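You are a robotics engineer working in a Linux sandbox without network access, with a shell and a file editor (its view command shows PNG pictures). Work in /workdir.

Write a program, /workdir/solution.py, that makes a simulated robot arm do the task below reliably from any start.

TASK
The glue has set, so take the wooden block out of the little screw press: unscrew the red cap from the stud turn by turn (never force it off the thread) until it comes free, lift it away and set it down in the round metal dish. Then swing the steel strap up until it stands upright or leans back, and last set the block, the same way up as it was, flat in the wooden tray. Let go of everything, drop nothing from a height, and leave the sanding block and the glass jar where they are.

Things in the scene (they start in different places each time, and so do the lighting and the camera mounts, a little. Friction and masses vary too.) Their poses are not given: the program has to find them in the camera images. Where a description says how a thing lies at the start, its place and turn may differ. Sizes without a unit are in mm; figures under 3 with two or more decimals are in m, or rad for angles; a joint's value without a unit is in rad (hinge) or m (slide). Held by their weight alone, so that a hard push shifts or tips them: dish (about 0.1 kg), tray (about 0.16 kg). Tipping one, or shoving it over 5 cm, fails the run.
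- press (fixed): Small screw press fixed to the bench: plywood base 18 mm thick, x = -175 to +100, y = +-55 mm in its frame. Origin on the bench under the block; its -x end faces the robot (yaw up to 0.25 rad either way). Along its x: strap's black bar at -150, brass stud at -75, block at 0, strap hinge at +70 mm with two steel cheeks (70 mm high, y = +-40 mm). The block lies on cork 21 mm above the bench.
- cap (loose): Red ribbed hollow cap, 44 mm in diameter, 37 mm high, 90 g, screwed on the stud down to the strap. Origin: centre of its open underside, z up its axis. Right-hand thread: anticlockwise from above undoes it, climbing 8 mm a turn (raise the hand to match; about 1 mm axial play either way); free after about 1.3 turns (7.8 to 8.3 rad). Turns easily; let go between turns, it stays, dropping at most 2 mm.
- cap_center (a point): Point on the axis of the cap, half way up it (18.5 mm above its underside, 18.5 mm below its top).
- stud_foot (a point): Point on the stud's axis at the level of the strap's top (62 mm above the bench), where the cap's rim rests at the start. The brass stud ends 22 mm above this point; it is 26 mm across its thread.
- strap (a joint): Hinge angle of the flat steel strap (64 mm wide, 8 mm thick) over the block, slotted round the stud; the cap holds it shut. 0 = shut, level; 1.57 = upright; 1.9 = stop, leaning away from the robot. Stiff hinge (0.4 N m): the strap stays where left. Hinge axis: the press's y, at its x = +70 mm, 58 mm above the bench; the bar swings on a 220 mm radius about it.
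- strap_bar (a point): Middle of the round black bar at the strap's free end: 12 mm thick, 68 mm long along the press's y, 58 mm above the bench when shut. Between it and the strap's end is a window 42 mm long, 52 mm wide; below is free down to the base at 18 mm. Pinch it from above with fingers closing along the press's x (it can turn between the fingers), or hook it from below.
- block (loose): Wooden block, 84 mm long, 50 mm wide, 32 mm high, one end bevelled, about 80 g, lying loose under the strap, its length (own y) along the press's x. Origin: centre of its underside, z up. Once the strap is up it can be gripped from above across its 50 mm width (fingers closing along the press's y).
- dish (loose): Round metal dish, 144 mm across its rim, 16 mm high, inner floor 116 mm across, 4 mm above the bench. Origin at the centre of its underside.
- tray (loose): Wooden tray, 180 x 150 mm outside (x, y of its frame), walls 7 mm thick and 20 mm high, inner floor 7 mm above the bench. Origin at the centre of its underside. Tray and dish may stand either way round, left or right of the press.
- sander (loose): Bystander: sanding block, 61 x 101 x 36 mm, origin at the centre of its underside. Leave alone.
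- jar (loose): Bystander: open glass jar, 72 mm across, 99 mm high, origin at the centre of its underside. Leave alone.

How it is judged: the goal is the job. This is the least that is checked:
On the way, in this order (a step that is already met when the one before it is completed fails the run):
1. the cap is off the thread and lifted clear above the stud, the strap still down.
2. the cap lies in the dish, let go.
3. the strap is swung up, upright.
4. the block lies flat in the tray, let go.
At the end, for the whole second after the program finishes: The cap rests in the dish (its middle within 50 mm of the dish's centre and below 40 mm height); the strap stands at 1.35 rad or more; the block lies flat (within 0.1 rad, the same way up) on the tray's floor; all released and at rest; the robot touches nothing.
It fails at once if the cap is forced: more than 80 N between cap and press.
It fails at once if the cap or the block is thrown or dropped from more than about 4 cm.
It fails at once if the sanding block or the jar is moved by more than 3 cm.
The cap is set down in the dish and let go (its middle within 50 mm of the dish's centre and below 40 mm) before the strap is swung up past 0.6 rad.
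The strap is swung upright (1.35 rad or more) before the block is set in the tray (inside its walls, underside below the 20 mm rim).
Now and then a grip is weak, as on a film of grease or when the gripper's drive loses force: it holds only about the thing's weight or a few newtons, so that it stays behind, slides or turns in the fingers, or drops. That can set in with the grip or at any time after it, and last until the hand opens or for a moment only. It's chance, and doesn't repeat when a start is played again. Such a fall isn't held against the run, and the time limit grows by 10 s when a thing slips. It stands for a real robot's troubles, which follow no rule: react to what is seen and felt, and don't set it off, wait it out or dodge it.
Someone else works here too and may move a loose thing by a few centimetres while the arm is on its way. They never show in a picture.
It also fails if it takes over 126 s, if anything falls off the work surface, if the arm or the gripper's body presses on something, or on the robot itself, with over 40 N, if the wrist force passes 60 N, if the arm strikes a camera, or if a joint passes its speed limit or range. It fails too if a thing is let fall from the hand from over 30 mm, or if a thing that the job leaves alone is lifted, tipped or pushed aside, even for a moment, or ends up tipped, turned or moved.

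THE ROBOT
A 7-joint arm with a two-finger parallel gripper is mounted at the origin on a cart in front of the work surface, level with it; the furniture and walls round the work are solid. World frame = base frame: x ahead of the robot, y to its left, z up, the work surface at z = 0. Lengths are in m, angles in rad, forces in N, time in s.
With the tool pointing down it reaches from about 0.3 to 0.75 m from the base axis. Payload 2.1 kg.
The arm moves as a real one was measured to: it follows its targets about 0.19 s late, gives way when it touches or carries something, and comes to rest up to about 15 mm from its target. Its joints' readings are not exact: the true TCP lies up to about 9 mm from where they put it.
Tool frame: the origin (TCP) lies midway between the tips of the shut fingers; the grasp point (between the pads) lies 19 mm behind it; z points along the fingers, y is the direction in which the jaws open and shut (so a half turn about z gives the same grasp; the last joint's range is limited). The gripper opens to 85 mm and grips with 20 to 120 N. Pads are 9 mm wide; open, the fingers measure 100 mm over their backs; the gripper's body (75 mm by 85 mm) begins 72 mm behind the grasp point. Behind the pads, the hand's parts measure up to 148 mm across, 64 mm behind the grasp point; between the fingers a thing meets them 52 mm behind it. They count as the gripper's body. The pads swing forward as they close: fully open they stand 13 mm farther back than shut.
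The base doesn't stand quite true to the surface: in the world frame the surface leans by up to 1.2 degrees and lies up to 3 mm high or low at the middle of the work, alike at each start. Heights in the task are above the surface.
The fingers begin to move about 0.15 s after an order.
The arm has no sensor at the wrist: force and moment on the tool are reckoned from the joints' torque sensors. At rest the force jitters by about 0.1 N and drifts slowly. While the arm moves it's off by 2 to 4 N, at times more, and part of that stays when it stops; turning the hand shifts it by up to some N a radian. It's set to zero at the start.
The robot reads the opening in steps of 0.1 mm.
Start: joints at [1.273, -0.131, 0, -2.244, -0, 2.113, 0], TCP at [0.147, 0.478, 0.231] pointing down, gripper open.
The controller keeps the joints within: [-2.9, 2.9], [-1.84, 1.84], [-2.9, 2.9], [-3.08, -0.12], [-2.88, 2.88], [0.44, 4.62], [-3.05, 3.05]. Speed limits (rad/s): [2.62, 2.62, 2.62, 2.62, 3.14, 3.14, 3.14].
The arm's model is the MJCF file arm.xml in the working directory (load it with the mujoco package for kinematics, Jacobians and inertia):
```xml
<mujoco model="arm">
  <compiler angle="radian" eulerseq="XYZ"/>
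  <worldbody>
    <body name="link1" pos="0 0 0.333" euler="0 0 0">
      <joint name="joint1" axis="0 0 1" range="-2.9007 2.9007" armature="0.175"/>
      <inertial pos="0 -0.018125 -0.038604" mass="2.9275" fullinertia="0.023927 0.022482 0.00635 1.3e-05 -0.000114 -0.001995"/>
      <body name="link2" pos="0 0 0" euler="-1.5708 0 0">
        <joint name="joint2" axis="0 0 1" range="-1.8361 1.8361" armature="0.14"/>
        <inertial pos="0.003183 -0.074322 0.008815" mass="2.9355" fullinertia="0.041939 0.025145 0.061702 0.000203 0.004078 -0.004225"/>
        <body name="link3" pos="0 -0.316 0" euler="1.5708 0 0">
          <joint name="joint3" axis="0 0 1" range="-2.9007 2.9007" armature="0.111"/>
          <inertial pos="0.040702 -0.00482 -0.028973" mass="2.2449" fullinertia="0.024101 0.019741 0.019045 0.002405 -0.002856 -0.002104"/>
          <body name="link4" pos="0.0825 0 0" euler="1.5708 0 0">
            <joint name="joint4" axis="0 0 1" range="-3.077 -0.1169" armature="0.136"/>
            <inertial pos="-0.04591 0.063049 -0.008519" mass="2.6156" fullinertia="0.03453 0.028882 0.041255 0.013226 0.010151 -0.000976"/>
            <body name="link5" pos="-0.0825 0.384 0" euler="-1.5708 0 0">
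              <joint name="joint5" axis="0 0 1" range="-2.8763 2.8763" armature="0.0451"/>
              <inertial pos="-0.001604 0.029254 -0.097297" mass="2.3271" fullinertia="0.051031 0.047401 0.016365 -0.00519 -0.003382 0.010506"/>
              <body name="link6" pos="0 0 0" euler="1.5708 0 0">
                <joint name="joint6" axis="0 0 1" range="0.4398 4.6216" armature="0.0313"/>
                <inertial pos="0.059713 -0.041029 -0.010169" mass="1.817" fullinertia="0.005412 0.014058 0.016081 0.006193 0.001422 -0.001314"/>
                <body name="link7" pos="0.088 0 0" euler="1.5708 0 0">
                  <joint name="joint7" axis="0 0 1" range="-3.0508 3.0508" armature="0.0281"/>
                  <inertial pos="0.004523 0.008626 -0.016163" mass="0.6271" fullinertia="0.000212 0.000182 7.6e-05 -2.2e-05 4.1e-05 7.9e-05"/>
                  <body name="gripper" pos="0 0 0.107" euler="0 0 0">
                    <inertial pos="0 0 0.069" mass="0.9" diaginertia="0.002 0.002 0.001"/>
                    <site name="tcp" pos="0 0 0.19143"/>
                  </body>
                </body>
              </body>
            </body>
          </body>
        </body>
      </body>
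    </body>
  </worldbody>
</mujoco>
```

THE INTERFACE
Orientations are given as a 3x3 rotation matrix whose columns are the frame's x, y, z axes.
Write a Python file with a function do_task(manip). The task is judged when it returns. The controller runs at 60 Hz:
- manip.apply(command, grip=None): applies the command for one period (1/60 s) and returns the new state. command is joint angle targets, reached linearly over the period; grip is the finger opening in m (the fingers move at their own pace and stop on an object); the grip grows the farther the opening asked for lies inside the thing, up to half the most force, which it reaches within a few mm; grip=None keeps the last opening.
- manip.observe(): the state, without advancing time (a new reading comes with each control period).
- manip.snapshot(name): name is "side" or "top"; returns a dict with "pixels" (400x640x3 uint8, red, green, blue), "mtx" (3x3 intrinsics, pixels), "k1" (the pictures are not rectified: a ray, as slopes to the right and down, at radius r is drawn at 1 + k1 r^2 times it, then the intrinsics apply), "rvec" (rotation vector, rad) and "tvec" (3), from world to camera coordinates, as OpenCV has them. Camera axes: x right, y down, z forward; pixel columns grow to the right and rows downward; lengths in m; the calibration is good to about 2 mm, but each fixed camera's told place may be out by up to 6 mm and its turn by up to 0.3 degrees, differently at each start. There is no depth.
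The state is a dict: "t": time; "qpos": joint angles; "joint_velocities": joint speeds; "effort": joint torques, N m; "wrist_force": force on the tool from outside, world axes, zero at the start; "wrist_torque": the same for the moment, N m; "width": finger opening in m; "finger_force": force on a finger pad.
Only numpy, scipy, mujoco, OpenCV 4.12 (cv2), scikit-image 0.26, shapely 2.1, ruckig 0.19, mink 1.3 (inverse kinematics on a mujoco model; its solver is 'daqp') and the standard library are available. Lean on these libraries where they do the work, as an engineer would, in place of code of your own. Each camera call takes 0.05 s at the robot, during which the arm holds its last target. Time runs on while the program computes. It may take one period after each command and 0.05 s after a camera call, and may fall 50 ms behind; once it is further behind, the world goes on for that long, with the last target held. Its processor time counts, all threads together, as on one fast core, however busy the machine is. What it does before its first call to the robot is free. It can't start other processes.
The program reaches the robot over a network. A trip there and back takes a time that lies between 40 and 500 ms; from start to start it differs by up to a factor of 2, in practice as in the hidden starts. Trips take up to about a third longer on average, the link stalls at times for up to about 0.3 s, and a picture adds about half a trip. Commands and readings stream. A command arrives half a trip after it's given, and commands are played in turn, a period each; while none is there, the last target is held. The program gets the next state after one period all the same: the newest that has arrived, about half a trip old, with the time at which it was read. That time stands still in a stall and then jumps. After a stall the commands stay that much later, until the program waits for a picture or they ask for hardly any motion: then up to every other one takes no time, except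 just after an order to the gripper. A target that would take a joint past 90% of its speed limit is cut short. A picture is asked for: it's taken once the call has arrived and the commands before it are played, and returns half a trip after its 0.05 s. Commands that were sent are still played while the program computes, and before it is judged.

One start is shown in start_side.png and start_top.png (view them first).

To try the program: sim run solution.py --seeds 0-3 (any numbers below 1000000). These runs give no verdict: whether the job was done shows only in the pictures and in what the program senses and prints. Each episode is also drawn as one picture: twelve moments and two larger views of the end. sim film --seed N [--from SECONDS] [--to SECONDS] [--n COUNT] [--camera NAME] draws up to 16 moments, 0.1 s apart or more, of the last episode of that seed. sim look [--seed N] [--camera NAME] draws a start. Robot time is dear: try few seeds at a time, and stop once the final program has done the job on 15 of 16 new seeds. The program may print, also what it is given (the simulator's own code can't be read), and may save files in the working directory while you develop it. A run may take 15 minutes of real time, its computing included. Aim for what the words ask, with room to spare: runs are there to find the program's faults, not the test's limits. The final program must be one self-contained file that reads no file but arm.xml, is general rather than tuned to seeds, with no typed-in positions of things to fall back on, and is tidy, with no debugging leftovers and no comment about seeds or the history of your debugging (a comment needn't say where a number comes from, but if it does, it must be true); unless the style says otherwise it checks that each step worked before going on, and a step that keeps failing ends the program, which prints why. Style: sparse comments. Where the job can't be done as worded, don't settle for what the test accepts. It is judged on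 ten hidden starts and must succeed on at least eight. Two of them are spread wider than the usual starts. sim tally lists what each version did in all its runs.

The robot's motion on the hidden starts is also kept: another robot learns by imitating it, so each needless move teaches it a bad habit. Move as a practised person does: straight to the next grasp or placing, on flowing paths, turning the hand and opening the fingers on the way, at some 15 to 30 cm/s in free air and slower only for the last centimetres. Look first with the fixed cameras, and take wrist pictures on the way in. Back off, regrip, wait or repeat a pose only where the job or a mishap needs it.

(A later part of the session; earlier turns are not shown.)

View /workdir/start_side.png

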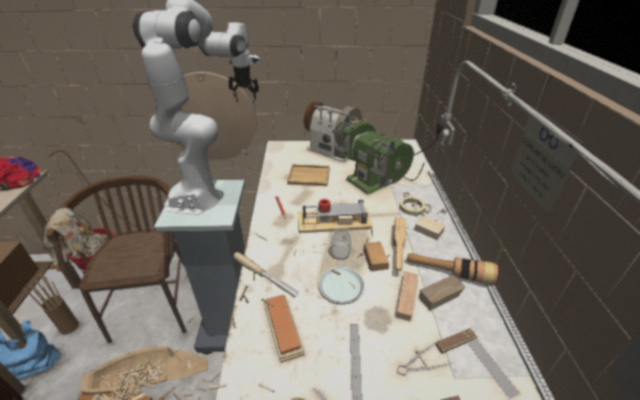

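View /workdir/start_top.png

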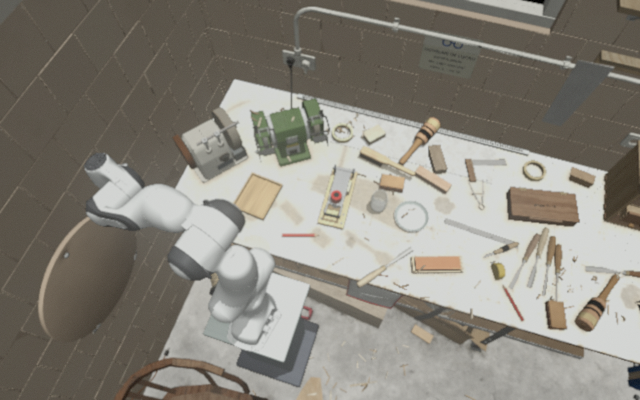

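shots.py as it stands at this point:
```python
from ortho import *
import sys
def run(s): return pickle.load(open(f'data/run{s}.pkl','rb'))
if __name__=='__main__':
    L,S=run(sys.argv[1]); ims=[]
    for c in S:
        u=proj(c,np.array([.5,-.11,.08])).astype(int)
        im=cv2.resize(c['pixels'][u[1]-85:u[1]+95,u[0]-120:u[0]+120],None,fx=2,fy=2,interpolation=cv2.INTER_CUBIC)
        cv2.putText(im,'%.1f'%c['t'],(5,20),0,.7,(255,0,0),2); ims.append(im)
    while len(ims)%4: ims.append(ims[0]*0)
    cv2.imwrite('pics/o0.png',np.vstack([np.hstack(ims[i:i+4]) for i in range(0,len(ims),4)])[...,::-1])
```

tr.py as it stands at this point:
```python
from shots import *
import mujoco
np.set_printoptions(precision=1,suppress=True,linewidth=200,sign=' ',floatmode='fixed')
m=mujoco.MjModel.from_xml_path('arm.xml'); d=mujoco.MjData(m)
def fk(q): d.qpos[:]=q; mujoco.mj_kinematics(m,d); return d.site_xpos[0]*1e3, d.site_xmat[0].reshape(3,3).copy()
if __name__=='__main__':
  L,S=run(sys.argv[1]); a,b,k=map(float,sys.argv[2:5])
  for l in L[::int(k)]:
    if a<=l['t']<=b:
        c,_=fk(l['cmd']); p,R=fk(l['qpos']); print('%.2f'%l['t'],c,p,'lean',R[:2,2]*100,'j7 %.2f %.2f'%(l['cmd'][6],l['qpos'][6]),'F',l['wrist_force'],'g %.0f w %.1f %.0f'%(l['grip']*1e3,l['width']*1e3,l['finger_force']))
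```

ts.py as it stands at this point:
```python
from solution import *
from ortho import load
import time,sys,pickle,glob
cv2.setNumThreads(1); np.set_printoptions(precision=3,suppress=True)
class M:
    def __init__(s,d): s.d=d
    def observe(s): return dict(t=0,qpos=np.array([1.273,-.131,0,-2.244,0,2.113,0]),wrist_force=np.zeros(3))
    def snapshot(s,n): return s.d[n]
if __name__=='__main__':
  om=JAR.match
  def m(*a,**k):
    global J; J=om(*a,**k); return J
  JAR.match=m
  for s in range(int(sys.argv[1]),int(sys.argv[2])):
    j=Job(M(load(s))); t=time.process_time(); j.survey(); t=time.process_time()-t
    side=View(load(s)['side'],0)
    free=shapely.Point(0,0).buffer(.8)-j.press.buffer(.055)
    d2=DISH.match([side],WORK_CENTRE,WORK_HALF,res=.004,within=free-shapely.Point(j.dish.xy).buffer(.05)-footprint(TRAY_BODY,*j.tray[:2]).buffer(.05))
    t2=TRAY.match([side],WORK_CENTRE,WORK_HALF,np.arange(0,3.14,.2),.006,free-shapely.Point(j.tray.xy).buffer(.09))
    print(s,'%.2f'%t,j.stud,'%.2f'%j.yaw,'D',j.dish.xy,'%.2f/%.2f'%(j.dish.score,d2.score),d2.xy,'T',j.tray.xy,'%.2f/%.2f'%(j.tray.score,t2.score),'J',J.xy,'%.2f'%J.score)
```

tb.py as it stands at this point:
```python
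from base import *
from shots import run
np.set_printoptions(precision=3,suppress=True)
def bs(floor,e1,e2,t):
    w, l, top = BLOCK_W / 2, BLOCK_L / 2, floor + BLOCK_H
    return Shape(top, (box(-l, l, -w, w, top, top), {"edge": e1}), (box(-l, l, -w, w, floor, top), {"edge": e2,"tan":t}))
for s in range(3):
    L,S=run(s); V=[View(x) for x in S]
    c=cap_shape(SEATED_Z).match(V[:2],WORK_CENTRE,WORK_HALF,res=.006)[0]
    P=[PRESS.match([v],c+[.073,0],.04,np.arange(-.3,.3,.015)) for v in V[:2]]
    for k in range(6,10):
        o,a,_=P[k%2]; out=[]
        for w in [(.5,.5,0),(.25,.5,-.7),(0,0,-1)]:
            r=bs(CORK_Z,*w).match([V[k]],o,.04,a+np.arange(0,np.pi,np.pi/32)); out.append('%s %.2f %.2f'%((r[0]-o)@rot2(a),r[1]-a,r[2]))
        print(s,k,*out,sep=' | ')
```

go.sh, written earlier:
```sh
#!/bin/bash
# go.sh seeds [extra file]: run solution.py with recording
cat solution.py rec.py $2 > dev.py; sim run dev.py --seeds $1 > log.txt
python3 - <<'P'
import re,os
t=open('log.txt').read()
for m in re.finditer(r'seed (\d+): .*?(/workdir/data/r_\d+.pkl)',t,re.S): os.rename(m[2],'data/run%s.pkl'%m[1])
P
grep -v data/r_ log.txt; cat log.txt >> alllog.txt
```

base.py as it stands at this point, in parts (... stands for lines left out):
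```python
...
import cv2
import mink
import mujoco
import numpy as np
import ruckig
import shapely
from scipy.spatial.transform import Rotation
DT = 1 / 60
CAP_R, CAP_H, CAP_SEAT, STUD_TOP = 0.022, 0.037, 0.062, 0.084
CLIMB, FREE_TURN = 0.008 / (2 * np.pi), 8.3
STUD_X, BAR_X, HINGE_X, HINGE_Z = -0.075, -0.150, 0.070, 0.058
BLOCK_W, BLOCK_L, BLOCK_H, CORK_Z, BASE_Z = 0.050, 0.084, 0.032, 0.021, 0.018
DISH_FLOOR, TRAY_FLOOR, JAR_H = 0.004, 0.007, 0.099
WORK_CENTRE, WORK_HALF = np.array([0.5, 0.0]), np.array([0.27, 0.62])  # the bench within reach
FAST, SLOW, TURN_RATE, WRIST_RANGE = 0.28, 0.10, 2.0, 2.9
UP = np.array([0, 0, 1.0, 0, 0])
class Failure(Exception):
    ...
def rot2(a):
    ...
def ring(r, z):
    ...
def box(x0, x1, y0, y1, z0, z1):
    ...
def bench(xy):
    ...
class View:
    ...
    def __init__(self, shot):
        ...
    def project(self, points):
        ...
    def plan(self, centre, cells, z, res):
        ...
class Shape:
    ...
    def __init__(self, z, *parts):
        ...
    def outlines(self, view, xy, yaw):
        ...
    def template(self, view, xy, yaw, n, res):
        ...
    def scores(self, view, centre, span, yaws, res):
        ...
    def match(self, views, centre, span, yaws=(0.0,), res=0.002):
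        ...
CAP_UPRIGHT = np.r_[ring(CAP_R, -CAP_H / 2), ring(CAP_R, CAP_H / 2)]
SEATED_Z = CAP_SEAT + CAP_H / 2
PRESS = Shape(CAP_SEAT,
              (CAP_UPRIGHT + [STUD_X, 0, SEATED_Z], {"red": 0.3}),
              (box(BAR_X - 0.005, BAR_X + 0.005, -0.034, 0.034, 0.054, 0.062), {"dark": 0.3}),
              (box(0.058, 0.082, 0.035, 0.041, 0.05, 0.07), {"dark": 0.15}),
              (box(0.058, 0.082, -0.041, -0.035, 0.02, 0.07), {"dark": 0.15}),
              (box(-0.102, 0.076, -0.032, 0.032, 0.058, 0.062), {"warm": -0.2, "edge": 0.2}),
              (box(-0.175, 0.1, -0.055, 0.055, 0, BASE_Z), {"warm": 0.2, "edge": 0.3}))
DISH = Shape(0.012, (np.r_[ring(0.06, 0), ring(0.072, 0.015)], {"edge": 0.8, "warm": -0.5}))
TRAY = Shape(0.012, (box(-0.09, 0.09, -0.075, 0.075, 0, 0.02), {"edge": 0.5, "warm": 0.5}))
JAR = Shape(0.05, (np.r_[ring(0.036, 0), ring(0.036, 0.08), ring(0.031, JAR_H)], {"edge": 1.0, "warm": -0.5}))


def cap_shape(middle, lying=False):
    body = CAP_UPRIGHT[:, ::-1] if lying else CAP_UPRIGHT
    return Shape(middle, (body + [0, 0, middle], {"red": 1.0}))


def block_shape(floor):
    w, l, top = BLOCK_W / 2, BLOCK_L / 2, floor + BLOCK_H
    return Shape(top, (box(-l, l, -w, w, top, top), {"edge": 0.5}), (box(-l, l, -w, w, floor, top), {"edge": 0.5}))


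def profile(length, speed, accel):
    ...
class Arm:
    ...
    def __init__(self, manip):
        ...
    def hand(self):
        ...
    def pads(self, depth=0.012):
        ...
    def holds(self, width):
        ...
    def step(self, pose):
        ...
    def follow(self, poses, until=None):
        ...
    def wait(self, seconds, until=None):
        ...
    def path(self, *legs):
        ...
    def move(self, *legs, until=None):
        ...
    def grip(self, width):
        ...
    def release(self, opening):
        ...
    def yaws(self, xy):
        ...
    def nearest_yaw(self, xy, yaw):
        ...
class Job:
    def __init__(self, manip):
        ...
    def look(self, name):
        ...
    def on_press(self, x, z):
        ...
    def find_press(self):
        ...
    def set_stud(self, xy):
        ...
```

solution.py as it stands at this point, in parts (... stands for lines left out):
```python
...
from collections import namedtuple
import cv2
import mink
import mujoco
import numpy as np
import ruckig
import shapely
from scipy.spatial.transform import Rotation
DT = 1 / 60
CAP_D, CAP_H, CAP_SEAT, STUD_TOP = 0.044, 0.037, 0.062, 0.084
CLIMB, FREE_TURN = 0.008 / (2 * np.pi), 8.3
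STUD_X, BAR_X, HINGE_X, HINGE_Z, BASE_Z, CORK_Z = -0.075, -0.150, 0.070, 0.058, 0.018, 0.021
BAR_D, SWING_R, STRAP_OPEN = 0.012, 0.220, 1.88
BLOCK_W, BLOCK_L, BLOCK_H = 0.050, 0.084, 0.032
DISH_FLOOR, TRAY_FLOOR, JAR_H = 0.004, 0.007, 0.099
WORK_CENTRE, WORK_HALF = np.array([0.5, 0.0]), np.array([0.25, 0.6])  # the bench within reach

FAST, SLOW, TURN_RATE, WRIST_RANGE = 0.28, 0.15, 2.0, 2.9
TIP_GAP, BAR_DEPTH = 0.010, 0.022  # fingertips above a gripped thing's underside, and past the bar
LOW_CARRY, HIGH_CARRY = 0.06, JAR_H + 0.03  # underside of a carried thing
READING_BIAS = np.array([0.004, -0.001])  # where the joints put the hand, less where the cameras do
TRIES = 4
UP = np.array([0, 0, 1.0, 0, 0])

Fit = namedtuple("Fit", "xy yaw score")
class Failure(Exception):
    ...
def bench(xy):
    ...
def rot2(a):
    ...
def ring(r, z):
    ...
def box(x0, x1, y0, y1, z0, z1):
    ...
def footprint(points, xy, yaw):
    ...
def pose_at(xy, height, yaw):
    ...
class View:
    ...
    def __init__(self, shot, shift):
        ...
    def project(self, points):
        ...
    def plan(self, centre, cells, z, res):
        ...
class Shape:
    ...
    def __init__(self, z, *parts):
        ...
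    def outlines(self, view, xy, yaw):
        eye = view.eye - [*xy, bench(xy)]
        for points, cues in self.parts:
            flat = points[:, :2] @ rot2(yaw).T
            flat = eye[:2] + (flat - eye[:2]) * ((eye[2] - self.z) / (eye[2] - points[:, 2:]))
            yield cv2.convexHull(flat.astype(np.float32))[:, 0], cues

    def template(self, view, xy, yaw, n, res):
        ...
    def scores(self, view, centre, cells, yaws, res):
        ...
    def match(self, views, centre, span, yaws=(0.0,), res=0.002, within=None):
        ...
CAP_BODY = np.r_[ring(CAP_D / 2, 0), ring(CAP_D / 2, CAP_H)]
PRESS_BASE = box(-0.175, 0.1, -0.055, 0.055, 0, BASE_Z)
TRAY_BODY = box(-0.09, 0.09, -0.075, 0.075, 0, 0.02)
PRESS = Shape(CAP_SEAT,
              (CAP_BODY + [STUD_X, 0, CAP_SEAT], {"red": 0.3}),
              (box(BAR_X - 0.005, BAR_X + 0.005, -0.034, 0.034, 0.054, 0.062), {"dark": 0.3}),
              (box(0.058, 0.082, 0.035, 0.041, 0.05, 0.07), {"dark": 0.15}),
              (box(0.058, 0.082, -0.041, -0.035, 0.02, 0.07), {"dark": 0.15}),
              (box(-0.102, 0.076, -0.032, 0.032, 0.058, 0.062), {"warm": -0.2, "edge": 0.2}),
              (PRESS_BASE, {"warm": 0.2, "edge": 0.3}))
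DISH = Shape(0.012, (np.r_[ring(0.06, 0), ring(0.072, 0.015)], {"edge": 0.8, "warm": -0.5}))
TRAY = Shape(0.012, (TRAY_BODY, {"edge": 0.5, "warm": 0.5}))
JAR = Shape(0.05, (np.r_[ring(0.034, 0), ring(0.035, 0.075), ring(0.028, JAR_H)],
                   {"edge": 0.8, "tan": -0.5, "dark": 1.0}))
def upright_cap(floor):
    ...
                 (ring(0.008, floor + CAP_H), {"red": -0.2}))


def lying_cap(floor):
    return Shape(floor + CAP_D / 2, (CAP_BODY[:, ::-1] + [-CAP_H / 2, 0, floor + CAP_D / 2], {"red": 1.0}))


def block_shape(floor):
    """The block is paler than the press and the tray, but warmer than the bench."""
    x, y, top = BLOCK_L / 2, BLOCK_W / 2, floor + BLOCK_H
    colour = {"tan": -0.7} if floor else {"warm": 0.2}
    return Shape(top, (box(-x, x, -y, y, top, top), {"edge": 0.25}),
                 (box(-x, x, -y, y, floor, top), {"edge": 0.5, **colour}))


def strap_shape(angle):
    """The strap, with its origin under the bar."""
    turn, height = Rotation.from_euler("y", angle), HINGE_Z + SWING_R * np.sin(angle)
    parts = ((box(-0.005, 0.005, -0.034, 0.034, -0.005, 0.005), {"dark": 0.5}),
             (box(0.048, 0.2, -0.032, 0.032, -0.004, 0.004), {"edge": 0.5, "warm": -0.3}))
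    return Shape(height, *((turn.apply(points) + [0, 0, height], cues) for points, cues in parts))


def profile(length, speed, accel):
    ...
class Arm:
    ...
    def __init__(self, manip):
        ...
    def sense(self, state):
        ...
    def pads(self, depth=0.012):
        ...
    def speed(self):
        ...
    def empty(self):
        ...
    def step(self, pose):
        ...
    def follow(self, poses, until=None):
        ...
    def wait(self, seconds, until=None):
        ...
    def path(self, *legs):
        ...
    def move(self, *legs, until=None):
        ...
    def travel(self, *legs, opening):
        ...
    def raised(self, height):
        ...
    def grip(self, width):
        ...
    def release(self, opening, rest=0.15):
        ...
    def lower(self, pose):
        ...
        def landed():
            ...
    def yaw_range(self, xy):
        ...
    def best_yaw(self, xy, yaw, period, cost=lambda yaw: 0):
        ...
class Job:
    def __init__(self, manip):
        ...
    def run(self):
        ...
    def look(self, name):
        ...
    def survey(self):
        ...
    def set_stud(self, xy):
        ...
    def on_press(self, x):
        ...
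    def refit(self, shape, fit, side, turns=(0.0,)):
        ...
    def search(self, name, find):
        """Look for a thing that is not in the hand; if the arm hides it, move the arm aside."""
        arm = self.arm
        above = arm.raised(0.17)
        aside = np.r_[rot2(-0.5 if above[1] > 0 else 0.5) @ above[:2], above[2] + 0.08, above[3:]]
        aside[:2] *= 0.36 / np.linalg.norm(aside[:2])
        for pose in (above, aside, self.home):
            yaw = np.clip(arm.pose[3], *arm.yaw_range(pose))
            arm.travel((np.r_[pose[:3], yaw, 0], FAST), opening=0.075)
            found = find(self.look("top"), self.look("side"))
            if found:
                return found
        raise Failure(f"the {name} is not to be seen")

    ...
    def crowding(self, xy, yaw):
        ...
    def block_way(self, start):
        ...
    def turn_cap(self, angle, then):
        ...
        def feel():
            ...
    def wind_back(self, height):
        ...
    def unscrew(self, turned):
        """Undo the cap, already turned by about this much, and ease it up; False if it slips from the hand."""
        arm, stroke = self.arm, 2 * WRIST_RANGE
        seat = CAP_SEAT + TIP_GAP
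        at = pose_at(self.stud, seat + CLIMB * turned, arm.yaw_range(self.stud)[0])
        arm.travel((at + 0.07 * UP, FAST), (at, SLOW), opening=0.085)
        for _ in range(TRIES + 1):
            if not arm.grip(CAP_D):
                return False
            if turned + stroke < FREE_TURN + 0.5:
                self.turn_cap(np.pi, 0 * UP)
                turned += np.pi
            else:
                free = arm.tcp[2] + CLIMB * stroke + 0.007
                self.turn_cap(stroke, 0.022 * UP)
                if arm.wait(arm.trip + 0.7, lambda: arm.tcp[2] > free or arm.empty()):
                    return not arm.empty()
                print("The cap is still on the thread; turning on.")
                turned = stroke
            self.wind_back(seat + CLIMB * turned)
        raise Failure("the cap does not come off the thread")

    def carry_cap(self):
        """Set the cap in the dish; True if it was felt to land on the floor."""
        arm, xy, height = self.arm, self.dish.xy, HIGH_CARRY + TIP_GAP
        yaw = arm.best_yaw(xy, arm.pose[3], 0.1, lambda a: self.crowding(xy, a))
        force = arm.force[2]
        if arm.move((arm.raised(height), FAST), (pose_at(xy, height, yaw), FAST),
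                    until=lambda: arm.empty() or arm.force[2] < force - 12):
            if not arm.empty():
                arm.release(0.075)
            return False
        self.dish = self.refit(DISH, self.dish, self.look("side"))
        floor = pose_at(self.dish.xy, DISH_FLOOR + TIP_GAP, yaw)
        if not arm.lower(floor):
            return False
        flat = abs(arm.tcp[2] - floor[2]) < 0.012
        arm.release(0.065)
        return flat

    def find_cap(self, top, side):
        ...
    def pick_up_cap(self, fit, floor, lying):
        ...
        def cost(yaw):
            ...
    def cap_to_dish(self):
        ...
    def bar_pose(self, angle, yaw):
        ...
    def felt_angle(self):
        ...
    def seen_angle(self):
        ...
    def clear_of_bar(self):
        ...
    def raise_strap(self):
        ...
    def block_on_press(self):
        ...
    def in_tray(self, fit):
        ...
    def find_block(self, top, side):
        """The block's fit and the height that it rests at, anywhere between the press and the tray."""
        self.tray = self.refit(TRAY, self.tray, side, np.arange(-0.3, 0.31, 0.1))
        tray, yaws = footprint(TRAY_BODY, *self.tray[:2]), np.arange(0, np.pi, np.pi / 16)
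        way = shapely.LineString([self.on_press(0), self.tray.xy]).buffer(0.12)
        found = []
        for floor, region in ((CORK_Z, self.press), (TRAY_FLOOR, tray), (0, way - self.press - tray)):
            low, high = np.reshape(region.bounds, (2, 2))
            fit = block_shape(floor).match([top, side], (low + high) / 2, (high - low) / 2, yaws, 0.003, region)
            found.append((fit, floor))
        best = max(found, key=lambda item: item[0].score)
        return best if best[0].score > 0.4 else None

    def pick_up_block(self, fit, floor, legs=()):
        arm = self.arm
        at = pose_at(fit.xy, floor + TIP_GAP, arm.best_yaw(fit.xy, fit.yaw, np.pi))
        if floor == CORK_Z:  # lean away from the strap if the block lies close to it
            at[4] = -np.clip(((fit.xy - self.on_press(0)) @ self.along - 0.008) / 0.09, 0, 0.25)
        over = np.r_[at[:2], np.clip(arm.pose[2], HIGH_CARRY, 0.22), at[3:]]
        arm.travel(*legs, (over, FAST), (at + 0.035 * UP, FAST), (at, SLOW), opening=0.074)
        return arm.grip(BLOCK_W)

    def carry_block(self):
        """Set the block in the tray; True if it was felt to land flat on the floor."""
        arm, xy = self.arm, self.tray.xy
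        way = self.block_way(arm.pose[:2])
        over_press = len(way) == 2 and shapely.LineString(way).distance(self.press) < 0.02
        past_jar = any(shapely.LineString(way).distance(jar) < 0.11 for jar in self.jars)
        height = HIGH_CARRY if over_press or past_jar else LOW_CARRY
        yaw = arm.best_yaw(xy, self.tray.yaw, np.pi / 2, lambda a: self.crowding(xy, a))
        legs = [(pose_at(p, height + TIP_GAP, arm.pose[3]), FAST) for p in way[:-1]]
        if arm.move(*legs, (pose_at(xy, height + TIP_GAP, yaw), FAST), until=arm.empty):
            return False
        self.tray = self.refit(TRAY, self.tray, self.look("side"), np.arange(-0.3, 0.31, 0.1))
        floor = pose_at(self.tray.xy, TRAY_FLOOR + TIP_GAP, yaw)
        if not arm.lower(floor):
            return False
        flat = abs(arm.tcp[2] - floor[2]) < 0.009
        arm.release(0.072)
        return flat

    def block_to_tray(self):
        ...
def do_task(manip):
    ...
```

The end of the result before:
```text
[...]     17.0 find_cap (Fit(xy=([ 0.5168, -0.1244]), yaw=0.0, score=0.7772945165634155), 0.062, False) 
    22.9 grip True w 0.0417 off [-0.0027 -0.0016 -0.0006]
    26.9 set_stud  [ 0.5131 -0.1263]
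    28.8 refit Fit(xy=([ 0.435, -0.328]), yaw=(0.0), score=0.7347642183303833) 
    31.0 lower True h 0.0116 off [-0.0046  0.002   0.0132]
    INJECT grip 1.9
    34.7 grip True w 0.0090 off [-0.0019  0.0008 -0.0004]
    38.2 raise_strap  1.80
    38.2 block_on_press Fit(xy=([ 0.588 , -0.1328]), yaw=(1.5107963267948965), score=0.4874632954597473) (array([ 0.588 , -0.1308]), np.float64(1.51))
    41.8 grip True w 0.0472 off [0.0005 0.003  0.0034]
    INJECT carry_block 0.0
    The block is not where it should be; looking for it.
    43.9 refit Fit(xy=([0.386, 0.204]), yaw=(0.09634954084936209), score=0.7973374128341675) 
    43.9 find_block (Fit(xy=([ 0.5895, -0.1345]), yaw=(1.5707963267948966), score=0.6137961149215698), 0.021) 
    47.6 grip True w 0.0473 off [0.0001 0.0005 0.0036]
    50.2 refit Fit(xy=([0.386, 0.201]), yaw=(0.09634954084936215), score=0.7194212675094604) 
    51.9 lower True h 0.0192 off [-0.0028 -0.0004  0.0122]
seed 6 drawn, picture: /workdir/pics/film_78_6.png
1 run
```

```bash
cd /workdir; python3 - <<'E'
from shots import *
rows=[]
for s,y in ((4,-.18),(5,-.0)):
    L,S=run(s); r=[]
    for c in S[-8:-4]:
        u=proj(c,np.array([.55,y,.04])).astype(int)
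        r.append(cv2.resize(c['pixels'][u[1]-50:u[1]+45,u[0]-48:u[0]+48],None,fx=5,fy=5,interpolation=cv2.INTER_CUBIC))
    rows.append(np.hstack(r))
cv2.imwrite('pics/o1.png',np.vstack(rows)[...,::-1])
E
python3 tr.py 4 14.8 18.6 9; python3 tr.py 5 15 17.5 12; cp data/run4.pkl data/run104.pkl; cp data/run5.pkl data/run105.pkl
```

View /workdir/pics/o1.png

```text
14.80 [512.7 -80.3  88.5] [522.8 -72.9  86.1] lean [ 1.2  0.3] j7 -2.67 -1.47 F [ 0.5  4.2  2.8] g 26 w 40.6 61
14.96 [512.7 -80.3  88.7] [521.0 -72.6  86.4] lean [ 0.7  0.3] j7 -2.84 -1.79 F [ 0.8  2.9  3.0] g 26 w 40.6 61
15.08 [512.7 -80.3  90.3] [519.6 -72.5  86.7] lean [ 0.3  0.4] j7 -2.89 -2.03 F [ 0.5  0.8  3.1] g 26 w 40.6 61
15.24 [512.7 -80.3  98.3] [517.8 -73.3  87.1] lean [-0.1  0.4] j7 -2.90 -2.35 F [ 1.2  0.4  2.7] g 26 w 40.6 61
15.33 [512.7 -80.3 107.0] [517.0 -74.2  87.3] lean [-0.2  0.4] j7 -2.90 -2.52 F [ 1.6  0.9  3.6] g 26 w 40.6 61
15.59 [512.7 -80.3 110.7] [516.1 -76.0  87.7] lean [-0.4  0.4] j7 -2.90 -2.81 F [ 2.8  0.2  3.1] g 26 w 40.6 61
15.74 [512.7 -80.3 110.8] [515.8 -76.5  88.3] lean [-0.4  0.4] j7 -2.90 -2.86 F [ 4.6 -0.2 -0.9] g 26 w 40.6 60
15.88 [512.7 -80.3 110.8] [515.5 -76.6  90.4] lean [-0.4  0.4] j7 -2.90 -2.88 F [ 7.0 -1.0 -8.8] g 26 w 40.4 60
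15.98 [512.7 -80.3 110.8] [515.2 -76.6  90.6] lean [-0.5  0.4] j7 -2.90 -2.88 F [ 5.6 -0.6 -5.1] g 26 w 40.4 61
16.18 [512.7 -80.3 110.8] [515.6 -76.7  97.4] lean [-0.1  0.3] j7 -2.90 -2.88 F [ 4.8 -0.9 -0.9] g 26 w 40.4 61
16.32 [512.7 -80.3 114.8] [517.5 -77.0 103.3] lean [ 0.7  0.2] j7 -2.90 -2.88 F [ 4.5 -1.6 -1.1] g 26 w 40.4 61
16.49 [512.7 -80.3 128.5] [517.8 -77.0 104.9] lean [ 0.9  0.2] j7 -2.90 -2.88 F [ 4.5 -1.5 -1.2] g 26 w 40.4 61
16.64 [512.1 -78.8 141.4] [517.7 -77.0 104.8] lean [ 0.8  0.2] j7 -2.89 -2.88 F [ 4.6 -1.4 -1.1] g 26 w 40.4 61
16.77 [507.9 -66.7 144.6] [517.4 -77.0 105.1] lean [ 0.7  0.2] j7 -2.87 -2.88 F [ 4.5 -1.4 -1.6] g 26 w 40.4 61
16.91 [498.6 -40.1 144.9] [517.1 -76.9 109.2] lean [ 0.4  0.3] j7 -2.82 -2.88 F [ 4.2 -1.8 -1.7] g 26 w 40.4 61
17.07 [485.4  -2.6 145.3] [517.5 -76.9 120.7] lean [ 0.2  0.3] j7 -2.75 -2.88 F [ 4.7 -0.7 -1.1] g 50 w 40.4 61
17.19 [ 471.7   36.6  145.8] [517.6 -76.7 131.8] lean [ 0.4  0.3] j7 -2.66 -2.88 F [ 4.7 -1.8 -0.3] g 50 w 40.4 61
17.29 [ 457.9   75.8  146.3] [516.9 -73.6 138.0] lean [ 0.5  0.3] j7 -2.58 -2.88 F [ 5.0 -2.3 -0.3] g 26 w 40.4 61
17.54 [ 444.2  115.0  146.7] [506.8 -32.7 139.5] lean [-0.2  0.4] j7 -2.49 -2.82 F [ 6.7 -0.9 -0.2] g 26 w 49.5 0
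17.68 [ 431.6  151.0  147.1] [ 494.6    7.5  139.6] lean [-0.9  0.3] j7 -2.41 -2.74 F [ 7.3 -0.6 -0.4] g 26 w 50.0 0
17.83 [ 423.4  174.3  147.4] [ 479.5   50.5  141.1] lean [-1.1  0.2] j7 -2.35 -2.66 F [ 6.3 -0.3  0.2] g 26 w 47.6 0
17.98 [ 420.4  183.0  147.5] [ 465.5   85.2  142.7] lean [-1.2  0.1] j7 -2.33 -2.58 F [ 6.0 -0.6  0.1] g 75 w 27.0 0
18.12 [ 420.4  183.0  150.5] [ 452.1  117.9  143.8] lean [-1.1 -0.0] j7 -2.33 -2.51 F [ 7.5 -1.4  0.4] g 75 w 25.9 0
18.26 [ 420.4  183.0  163.0] [ 440.4  148.7  144.5] lean [-1.1 -0.1] j7 -2.33 -2.44 F [ 6.3 -1.3 -0.6] g 75 w 25.9 0
18.38 [ 420.4  183.0  175.5] [ 431.9  170.6  144.9] lean [-1.0 -0.1] j7 -2.33 -2.39 F [ 6.9 -0.6 -0.5] g 75 w 25.9 0
18.48 [ 420.4  183.0  178.5] [ 427.0  182.7  145.0] lean [-1.0 -0.1] j7 -2.33 -2.36 F [ 6.0  0.1 -0.2] g 75 w 25.9 0
15.16 [ 527.8 -116.3  106.7] [ 532.4 -113.1   85.8] lean [-0.2  0.1] j7 -2.90 -2.76 F [-4.8 -2.2  2.5] g 26 w 41.3 61
15.26 [ 527.8 -116.3  110.4] [ 532.2 -113.3   86.0] lean [-0.3  0.1] j7 -2.90 -2.83 F [-4.7 -2.6  1.3] g 26 w 41.3 61
15.53 [ 527.8 -116.3  110.4] [ 531.8 -114.3   88.6] lean [-0.2  0.0] j7 -2.90 -2.88 F [-1.1 -3.8 -7.7] g 26 w 41.1 63
15.77 [ 527.8 -116.3  110.4] [ 530.7 -114.0   88.9] lean [-0.6  0.1] j7 -2.90 -2.88 F [-0.9 -3.8 -9.0] g 26 w 41.1 62
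15.93 [ 527.8 -116.3  110.4] [ 530.3 -113.9   88.9] lean [-0.7  0.1] j7 -2.90 -2.88 F [-1.2 -3.6 -8.9] g 26 w 41.1 62
16.17 [ 527.8 -116.3  110.4] [ 530.1 -113.9   88.9] lean [-0.8  0.1] j7 -2.90 -2.89 F [-1.3 -3.6 -8.9] g 26 w 41.1 62
16.37 [ 527.8 -116.3  110.4] [ 530.0 -113.9   88.9] lean [-0.8  0.2] j7 -2.90 -2.89 F [-1.2 -3.6 -8.9] g 75 w 41.1 62
16.57 [ 530.0 -113.9   88.9] [ 529.9 -113.9   89.0] lean [-0.8  0.2] j7 -2.90 -2.89 F [-1.2 -3.5 -8.9] g 75 w 41.1 62
16.76 [ 530.0 -113.9   88.9] [ 529.6 -113.8   88.6] lean [-0.9  0.2] j7 -2.89 -2.89 F [-1.7 -3.3 -5.6] g 75 w 43.6 3
16.98 [ 530.1 -113.9   88.9] [ 529.8 -113.8   88.8] lean [-0.9  0.2] j7 -2.81 -2.89 F [-2.5 -4.4  0.3] g 75 w 74.5 0
17.17 [ 530.5 -114.1   88.7] [ 529.8 -113.8   88.8] lean [-0.9  0.2] j7 -2.53 -2.89 F [-2.4 -4.2  0.7] g 75 w 74.9 0
17.35 [ 531.0 -114.2   88.3] [ 529.8 -113.8   88.8] lean [-0.9  0.2] j7 -2.13 -2.85 F [-2.6 -3.6  0.3] g 75 w 74.9 0
```

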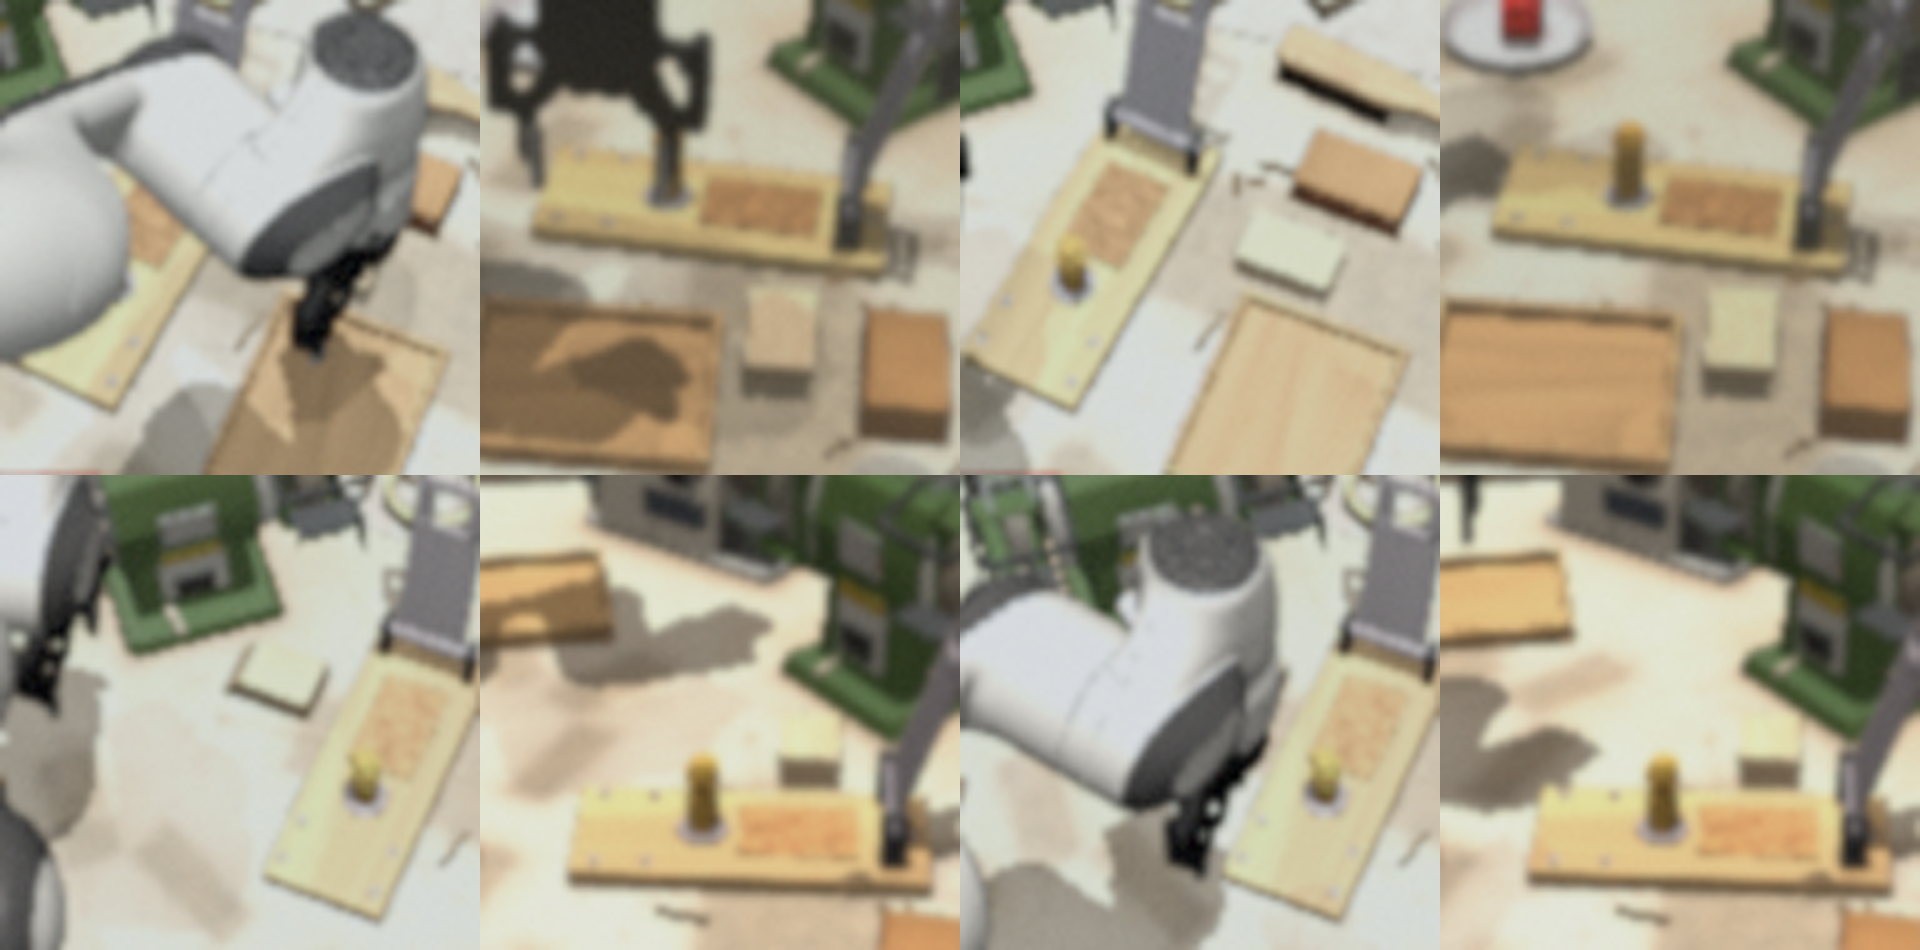

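```bash
cd /workdir; cat > ed.py <<'E'
s=open('solution.py').read()
def cut(a,b,new):
    global s
    i=s.index(a); j=s.index(b,i); s=s[:i]+new+s[j:]
def rep(a,b):
    global s
    assert a in s,a; s=s.replace(a,b)
def save(): open('solution.py','w').write(s)
E
python3 - <<'E'
from ed import *
rep('''            flat = eye[:2] + (flat''','''            upright_face = len(np.unique(points[:, :2], axis=0)) == 2
            if upright_face and flat.mean(0) @ eye[:2] < 0.2 * np.linalg.norm(flat.mean(0)) * eye[2]:
                continue  # turned away from the camera
            flat = eye[:2] + (flat''')
cut("def block_shape","def strap_shape",'''def block_shape(floor, W=(0.3, 0.3, 0.15, 0.4)):
    """The block is paler than the press and the tray; on the bench only its shaded sides stand out."""
    x, y, top = BLOCK_L / 2, BLOCK_W / 2, floor + BLOCK_H
    lid, body = box(-x, x, -y, y, top, top), box(-x, x, -y, y, floor, top)
    if floor:
        return Shape(top, (lid, {"edge": 0.25}), (body, {"edge": 0.5, "tan": -0.7}))
    sides = [body[sign * body[:, axis] > 0] for axis in (0, 1) for sign in (-1, 1)]
    return Shape(top, (lid, {"edge": W[0], "dark": -W[3]}), (body, {"edge": W[1]}),
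                 *((side, {"edge": W[2], "dark": W[3]}) for side in sides))


''')
save()
E
cat > tb.py <<'E'
from ts import *
from shots import run
def job(s):
    L,S=run(s); j=Job(M(dict(top=S[0],side=S[1]))); j.survey(); return j,[View(x,j.shift[x['name']]) for x in S]
if __name__=='__main__':
 for s,ks in ((104,(-8,-6,-4)),(105,(-8,-6,-4)),(0,[-2]),(3,[-2]),(31,[-2]),(52,[-2]),(6,[-5,-2]),(1,[-2]),(2,[-2])):
  j,V=job(s)
  for k in ks:
    v=[V[k],V[k+1]]; tray=footprint(TRAY_BODY,*j.tray[:2]); way=shapely.LineString(j.block_way(j.on_press(0))).buffer(.12)
    def f(sh,region):
        low,high=np.reshape(region.bounds,(2,2)); r=sh.match(v,(low+high)/2,(high-low)/2,np.arange(0,np.pi,np.pi/16),.003,region); return '%s %.1f %.2f'%r
    print(s,k,f(block_shape(CORK_Z),j.press),f(block_shape(TRAY_FLOOR),tray),*[f(block_shape(0,W),way-j.press-tray) for W in [(.3,.3,.15,.4),(.2,.2,.2,.8)]],sep=' | ')
E
python3 tb.py
```

```text
104 | -8 | [ 0.601 -0.045] 0.2 0.27 | [ 0.464 -0.306] 0.4 0.18 | [ 0.603 -0.265] 2.7 0.26 | [ 0.6   -0.253] 2.4 0.37
104 | -6 | [ 0.673 -0.114] 1.4 0.29 | [ 0.413 -0.198] 0.4 0.15 | [ 0.585 -0.25 ] 1.4 0.51 | [ 0.585 -0.25 ] 1.4 0.57
104 | -4 | [ 0.673 -0.114] 1.4 0.29 | [ 0.413 -0.198] 0.4 0.15 | [ 0.585 -0.25 ] 1.4 0.51 | [ 0.585 -0.25 ] 1.4 0.57
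105 | -8 | [ 0.583 -0.071] 0.0 0.29 | [0.404 0.24 ] 0.2 0.16 | [ 0.621 -0.002] 1.4 0.52 | [ 0.621 -0.002] 1.4 0.61
105 | -6 | [ 0.481 -0.071] 0.0 0.36 | [0.404 0.276] 0.0 0.17 | [ 0.621 -0.002] 1.4 0.27 | [ 0.537 -0.005] 2.6 0.35
105 | -4 | [ 0.481 -0.083] 0.0 0.28 | [0.35 0.24] 1.2 0.25 | [ 0.621 -0.002] 1.4 0.52 | [ 0.621 -0.002] 1.4 0.62
0 | -2 | [ 0.576 -0.187] 2.9 0.36 | [ 0.542 -0.432] 1.6 0.57 | [ 0.616 -0.311] 0.0 0.41 | [ 0.619 -0.305] 0.2 0.47
3 | -2 | [ 0.51  -0.191] 2.7 0.41 | [ 0.491 -0.411] 1.6 0.55 | [ 0.641 -0.353] 1.6 0.34 | [ 0.638 -0.356] 1.8 0.39
31 | -2 | [ 0.568 -0.255] 1.4 0.48 | [0.398 0.165] 1.4 0.54 | [ 0.359 -0.074] 1.8 0.34 | [ 0.356 -0.068] 2.0 0.44
52 | -2 | [ 0.543 -0.292] 2.9 0.43 | [ 0.524 -0.489] 1.4 0.77 | [ 0.58  -0.305] 2.7 0.25 | [ 0.58  -0.305] 2.7 0.35
6 | -5 | [ 0.589 -0.132] 1.6 0.61 | [0.362 0.168] 0.2 0.15 | [0.267 0.197] 1.8 0.23 | [ 0.654 -0.043] 1.4 0.24
6 | -2 | [ 0.568 -0.075] 0.0 0.28 | [0.389 0.198] 1.6 0.56 | [0.495 0.194] 1.8 0.29 | [0.495 0.194] 1.8 0.31
1 | -2 | [ 0.652 -0.181] 1.4 0.40 | [0.464 0.135] 1.8 0.51 | [0.335 0.167] 0.6 0.30 | [0.335 0.17 ] 0.6 0.35
2 | -2 | [ 0.576 -0.063] 2.9 0.30 | [0.419 0.198] 1.4 0.54 | [0.683 0.058] 2.4 0.28 | [0.497 0.286] 0.0 0.29
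```

```bash
cd /workdir; python3 - <<'E'
from ed import *
rep("def block_shape(floor, W=(0.3, 0.3, 0.15, 0.4)):","def block_shape(floor):")
rep("W[0]","0.25");rep("W[1]","0.25");rep("W[2]","0.18");rep("W[3]","0.55")
rep("        for pose in (above, aside, self.home):","        for pose, sure in ((above, 0.48), (aside, 0.46), (self.home, 0.36)):")
rep("            if found:\n","            if found and found[0].score > sure:\n")
cut("        best = max(found","\n    def pick_up_block","        return max(found, key=lambda item: item[0].score)\n")
rep("        way = shapely.LineString([self.on_press(0), self.tray.xy]).buffer(0.12)\n","        way = shapely.LineString(self.block_way(self.on_press(0))).buffer(0.12)\n        bed = footprint(box(-0.04, 0.04, -0.055, 0.055, 0, 0), self.on_press(0), self.yaw)\n")
rep("((CORK_Z, self.press),","((CORK_Z, bed),")
rep("FAST, SLOW, TURN_RATE, WRIST_RANGE = 0.28, 0.15,","FAST, LADEN, SLOW, TURN_RATE, WRIST_RANGE = 0.28, 0.22, 0.15,")
rep("(arm.raised(height), FAST), (pose_at(xy, height, yaw), FAST)","(arm.raised(height), LADEN), (pose_at(xy, height, yaw), LADEN)")
rep("arm.pose[3]), FAST) for p in way","arm.pose[3]), LADEN) for p in way"); rep("TIP_GAP, yaw), FAST), until","TIP_GAP, yaw), LADEN), until")
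rep("CLIMB * stroke + 0.007","CLIMB * stroke + 0.006"); rep("0.022 * UP","0.02 * UP")
save()
E
(cat inj_base.py; echo "READING_BIAS+=[-.012,0]; _inj('grip',3,1.3,.4,.018); _inj('carry_block',1,.55,.35,.056)") > i1.py
(cat inj_base.py; echo "READING_BIAS+=[.012,.008]; _inj('carry_cap',1,.2,.35,.05); _inj('carry_block',1,1.25,.35,.056)") > i2.py
./go.sh 7,8 i1.py; ./go.sh 9,20 i2.py
```

```text
seed 7: ran (56.62 s, 0.95 s of it while the program computed)
  peaks (forces smoothed over 0.04 s; joint_speed as a share of its limit): {'wrist_N': 17.14, 'joint_speed': 0.64}
  printed:
    0.0 set_stud  [ 0.4845 -0.1303]
    0.0 survey  dish [ 0.5   -0.456] tray [0.452 0.198] jars 1
    6.0 grip True w 0.0324 off [-0.0026 -0.0034  0.0003]
    8.4 set_stud  [ 0.4963 -0.133 ]
    11.9 grip True w 0.0418 off [ 0.0068 -0.0049 -0.003 ]
    15.9 set_stud  [ 0.5001 -0.1344]
    18.6 refit Fit(xy=([ 0.515, -0.456]), yaw=(0.0), score=0.7543390393257141) 
    21.2 lower True h 0.0119 off [-0.0077  0.0043  0.0186]
    INJECT grip 1.3
    25.6 grip True w 0.0090 off [-0.0009  0.0003  0.    ]
    The bar is not in the hand; looking at the strap.
    28.1 seen_angle 0.0 
    32.7 grip True w 0.0092 off [-0.0007  0.0026 -0.0001]
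    36.4 raise_strap  1.81
    36.4 block_on_press Fit(xy=([ 0.5744, -0.1445]), yaw=(1.4357963267948965), score=0.5901779532432556) (array([ 0.5744, -0.1445]), np.float64(1.44))
    40.5 grip True w 0.0472 off [0.0009 0.0031 0.0034]
    INJECT carry_block 0.55
    The block is not where it should be; looking for it.
    43.2 refit Fit(xy=([0.47 , 0.198]), yaw=(5.551115123125783e-17), score=0.7356249094009399) 
    43.2 find_block (Fit(xy=([ 0.5864, -0.1475]), yaw=(1.3744467859455345), score=0.6427626013755798), 0.021) 
    48.1 grip True w 0.0473 off [-0.0003 -0.0004  0.0028]
    50.7 refit Fit(xy=([0.47 , 0.195]), yaw=(1.1102230246251565e-16), score=0.6539537906646729) 
    52.6 lower True h 0.0195 off [-0.0028  0.0003  0.0149]
seed 8: ran (50.35 s, 0.9 s of it while the program computed)
  peaks (forces smoothed over 0.04 s; joint_speed as a share of its limit): {'wrist_N': 18.9, 'joint_speed': 0.64}; upsets: ['dish was moved 16 mm at 17.4 s']
  printed:
    0.0 set_stud  [ 0.4719 -0.2284]
    0.0 survey  dish [ 0.552 -0.416] tray [0.452 0.072] jars 0
    5.9 grip True w 0.0349 off [-0.0001  0.0058  0.0012]
    8.3 set_stud  [ 0.483  -0.2243]
    11.6 grip True w 0.0417 off [ 0.0062 -0.0046 -0.0028]
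    15.6 set_stud  [ 0.486  -0.2251]
    17.6 refit Fit(xy=([ 0.579, -0.401]), yaw=(0.0), score=0.7146652340888977) 
    20.0 lower True h 0.0119 off [-0.008   0.0042  0.0135]
    INJECT grip 1.3
    23.9 grip True w 0.0090 off [-0.0006  0.0008  0.0001]
    The bar is not in the hand; looking at the strap.
    27.4 seen_angle 1.4000000000000001 
    31.2 grip True w 0.0084 off [ 0.0006  0.0023 -0.    ]
    32.9 raise_strap  1.80
    32.9 block_on_press Fit(xy=([ 0.5589, -0.2237]), yaw=(1.6157963267948965), score=0.605877161026001) (array([ 0.5609, -0.2217]), np.float64(1.62))
    36.5 grip True w 0.0472 off [0.0006 0.0028 0.0031]
    INJECT carry_block 0.55
    The block is not where it should be; looking for it.
    38.9 refit Fit(xy=([0.47 , 0.078]), yaw=(5.551115123125783e-17), score=0.7463269233703613) 
    38.9 find_block (Fit(xy=([ 0.5729, -0.2247]), yaw=(1.5707963267948966), score=0.6586973667144775), 0.021) 
    42.7 grip True w 0.0473 off [-0.0008 -0.0016  0.0037]
    45.2 refit Fit(xy=([0.47 , 0.075]), yaw=(1.1102230246251565e-16), score=0.6255488395690918) 
    46.7 lower True h 0.0199 off [-0.0034  0.002   0.0116]
seed 7 drawn, picture: /workdir/pics/film_80_7.png
seed 8 drawn, picture: /workdir/pics/film_80_8.png
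2 run
seed 9: ran (56.93 s, 0.86 s of it while the program computed)
  peaks (forces smoothed over 0.04 s; joint_speed as a share of its limit): {'wrist_N': 13.93, 'joint_speed': 0.64}; upsets: ['dish was moved 22 mm at 24.3 s']
  printed:
    0.0 set_stud  [ 0.5693 -0.1509]
    0.0 survey  dish [0.412 0.236] tray [ 0.494 -0.396] jars 0
    5.6 grip True w 0.0402 off [-0.0008 -0.0084  0.0024]
    8.1 set_stud  [ 0.5634 -0.1603]
    11.3 grip True w 0.0413 off [-0.0052 -0.001   0.0023]
    15.4 set_stud  [ 0.5632 -0.1611]
    INJECT carry_cap 0.2
    The cap is not where it should be; looking for it.
    17.5 refit Fit(xy=([0.406, 0.227]), yaw=(0.0), score=0.5530937910079956) 
    17.5 find_cap (Fit(xy=([ 0.6125, -0.1693]), yaw=(2.8797932657906435), score=0.7448493838310242), 0.062, True) 
    21.7 grip True w 0.0410 off [-0.0009  0.0004  0.0016]
    24.7 refit Fit(xy=([0.388, 0.218]), yaw=(0.0), score=0.5562167167663574) 
    27.0 lower True h 0.0137 off [ 0.0001 -0.0026  0.0158]
    31.4 grip True w 0.0090 off [-0.0017 -0.0009 -0.0004]
    34.7 raise_strap  1.81
    34.7 block_on_press Fit(xy=([ 0.6336, -0.153 ]), yaw=(1.7057963267948966), score=0.5260836482048035) (array([ 0.6376, -0.151 ]), np.float64(1.71))
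    38.5 grip True w 0.0473 off [0.0003 0.003  0.0034]
    INJECT carry_block 1.25
    The block is not where it should be; looking for it.
    41.6 refit Fit(xy=([ 0.488, -0.408]), yaw=(-0.09999999999999998), score=0.8751335740089417) 
    41.6 find_block (Fit(xy=([ 0.6192, -0.2585]), yaw=(1.7671458676442586), score=0.44000619649887085), 0) 
    44.5 refit Fit(xy=([ 0.488, -0.408]), yaw=(-0.09999999999999992), score=0.8946710824966431) 
    44.5 find_block (Fit(xy=([ 0.6582, -0.3455]), yaw=(1.5707963267948966), score=0.5883432626724243), 0) 
    50.1 grip True w 0.0578 off [-0.0006  0.0033  0.0026]
    51.9 refit Fit(xy=([ 0.488, -0.408]), yaw=(-0.09999999999999987), score=0.7288793325424194) 
    53.4 lower True h 0.0191 off [-0.0021  0.0027  0.0131]
seed 20: ran (56.88 s, 0.85 s of it while the program computed)
  peaks (forces smoothed over 0.04 s; joint_speed as a share of its limit): {'wrist_N': 13.77, 'joint_speed': 0.64}; upsets: ['dish was moved 26 mm at 3.0 s']
  printed:
    0.0 set_stud  [ 0.5708 -0.1483]
    0.0 survey  dish [0.528 0.196] tray [ 0.482 -0.366] jars 1
    5.8 grip True w 0.0406 off [-0.0023 -0.0011  0.0004]
    8.1 set_stud  [ 0.5644 -0.1502]
    11.5 grip True w 0.0413 off [-0.0028  0.0008  0.0011]
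    15.5 set_stud  [ 0.5631 -0.1503]
    INJECT carry_cap 0.2
    The cap is not where it should be; looking for it.
    17.6 refit Fit(xy=([0.501, 0.208]), yaw=(0.0), score=0.5622113943099976) 
    17.6 find_cap (Fit(xy=([ 0.6024, -0.1639]), yaw=(2.8797932657906435), score=0.853032112121582), 0.062, True) 
    21.9 grip True w 0.0410 off [-0.0003  0.0003  0.0008]
    24.6 refit Fit(xy=([0.501, 0.208]), yaw=(0.0), score=0.5833510160446167) 
    26.7 lower True h 0.0216 off [-0.0019 -0.0019  0.0134]
    30.9 grip True w 0.0090 off [-0.0017 -0.001  -0.0004]
    34.4 raise_strap  1.82
    34.4 block_on_press Fit(xy=([ 0.6381, -0.1492]), yaw=(1.5857963267948965), score=0.5750244855880737) (array([ 0.6381, -0.1492]), np.float64(1.59))
    38.3 grip True w 0.0473 off [-0.0001  0.003   0.0029]
    INJECT carry_block 1.25
    The block is not where it should be; looking for it.
    41.6 refit Fit(xy=([ 0.476, -0.366]), yaw=(-0.09999999999999998), score=0.859451413154602) 
    41.6 find_block (Fit(xy=([ 0.6716, -0.3026]), yaw=(1.7671458676442586), score=0.313584566116333), 0) 
    44.5 refit Fit(xy=([ 0.476, -0.366]), yaw=(-0.09999999999999992), score=0.8484827876091003) 
    44.5 find_block (Fit(xy=([ 0.6716, -0.3026]), yaw=(1.7671458676442586), score=0.5242475271224976), 0) 
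    50.0 grip True w 0.0586 off [-0.0007  0.0031  0.0027]
    51.8 refit Fit(xy=([ 0.476, -0.366]), yaw=(-0.09999999999999987), score=0.6825615167617798) 
    53.4 lower True h 0.0191 off [-0.0032  0.0016  0.0122]
seed 9 drawn, picture: /workdir/pics/film_82_9.png
seed 20 drawn, picture: /workdir/pics/film_82_20.png
2 run
```

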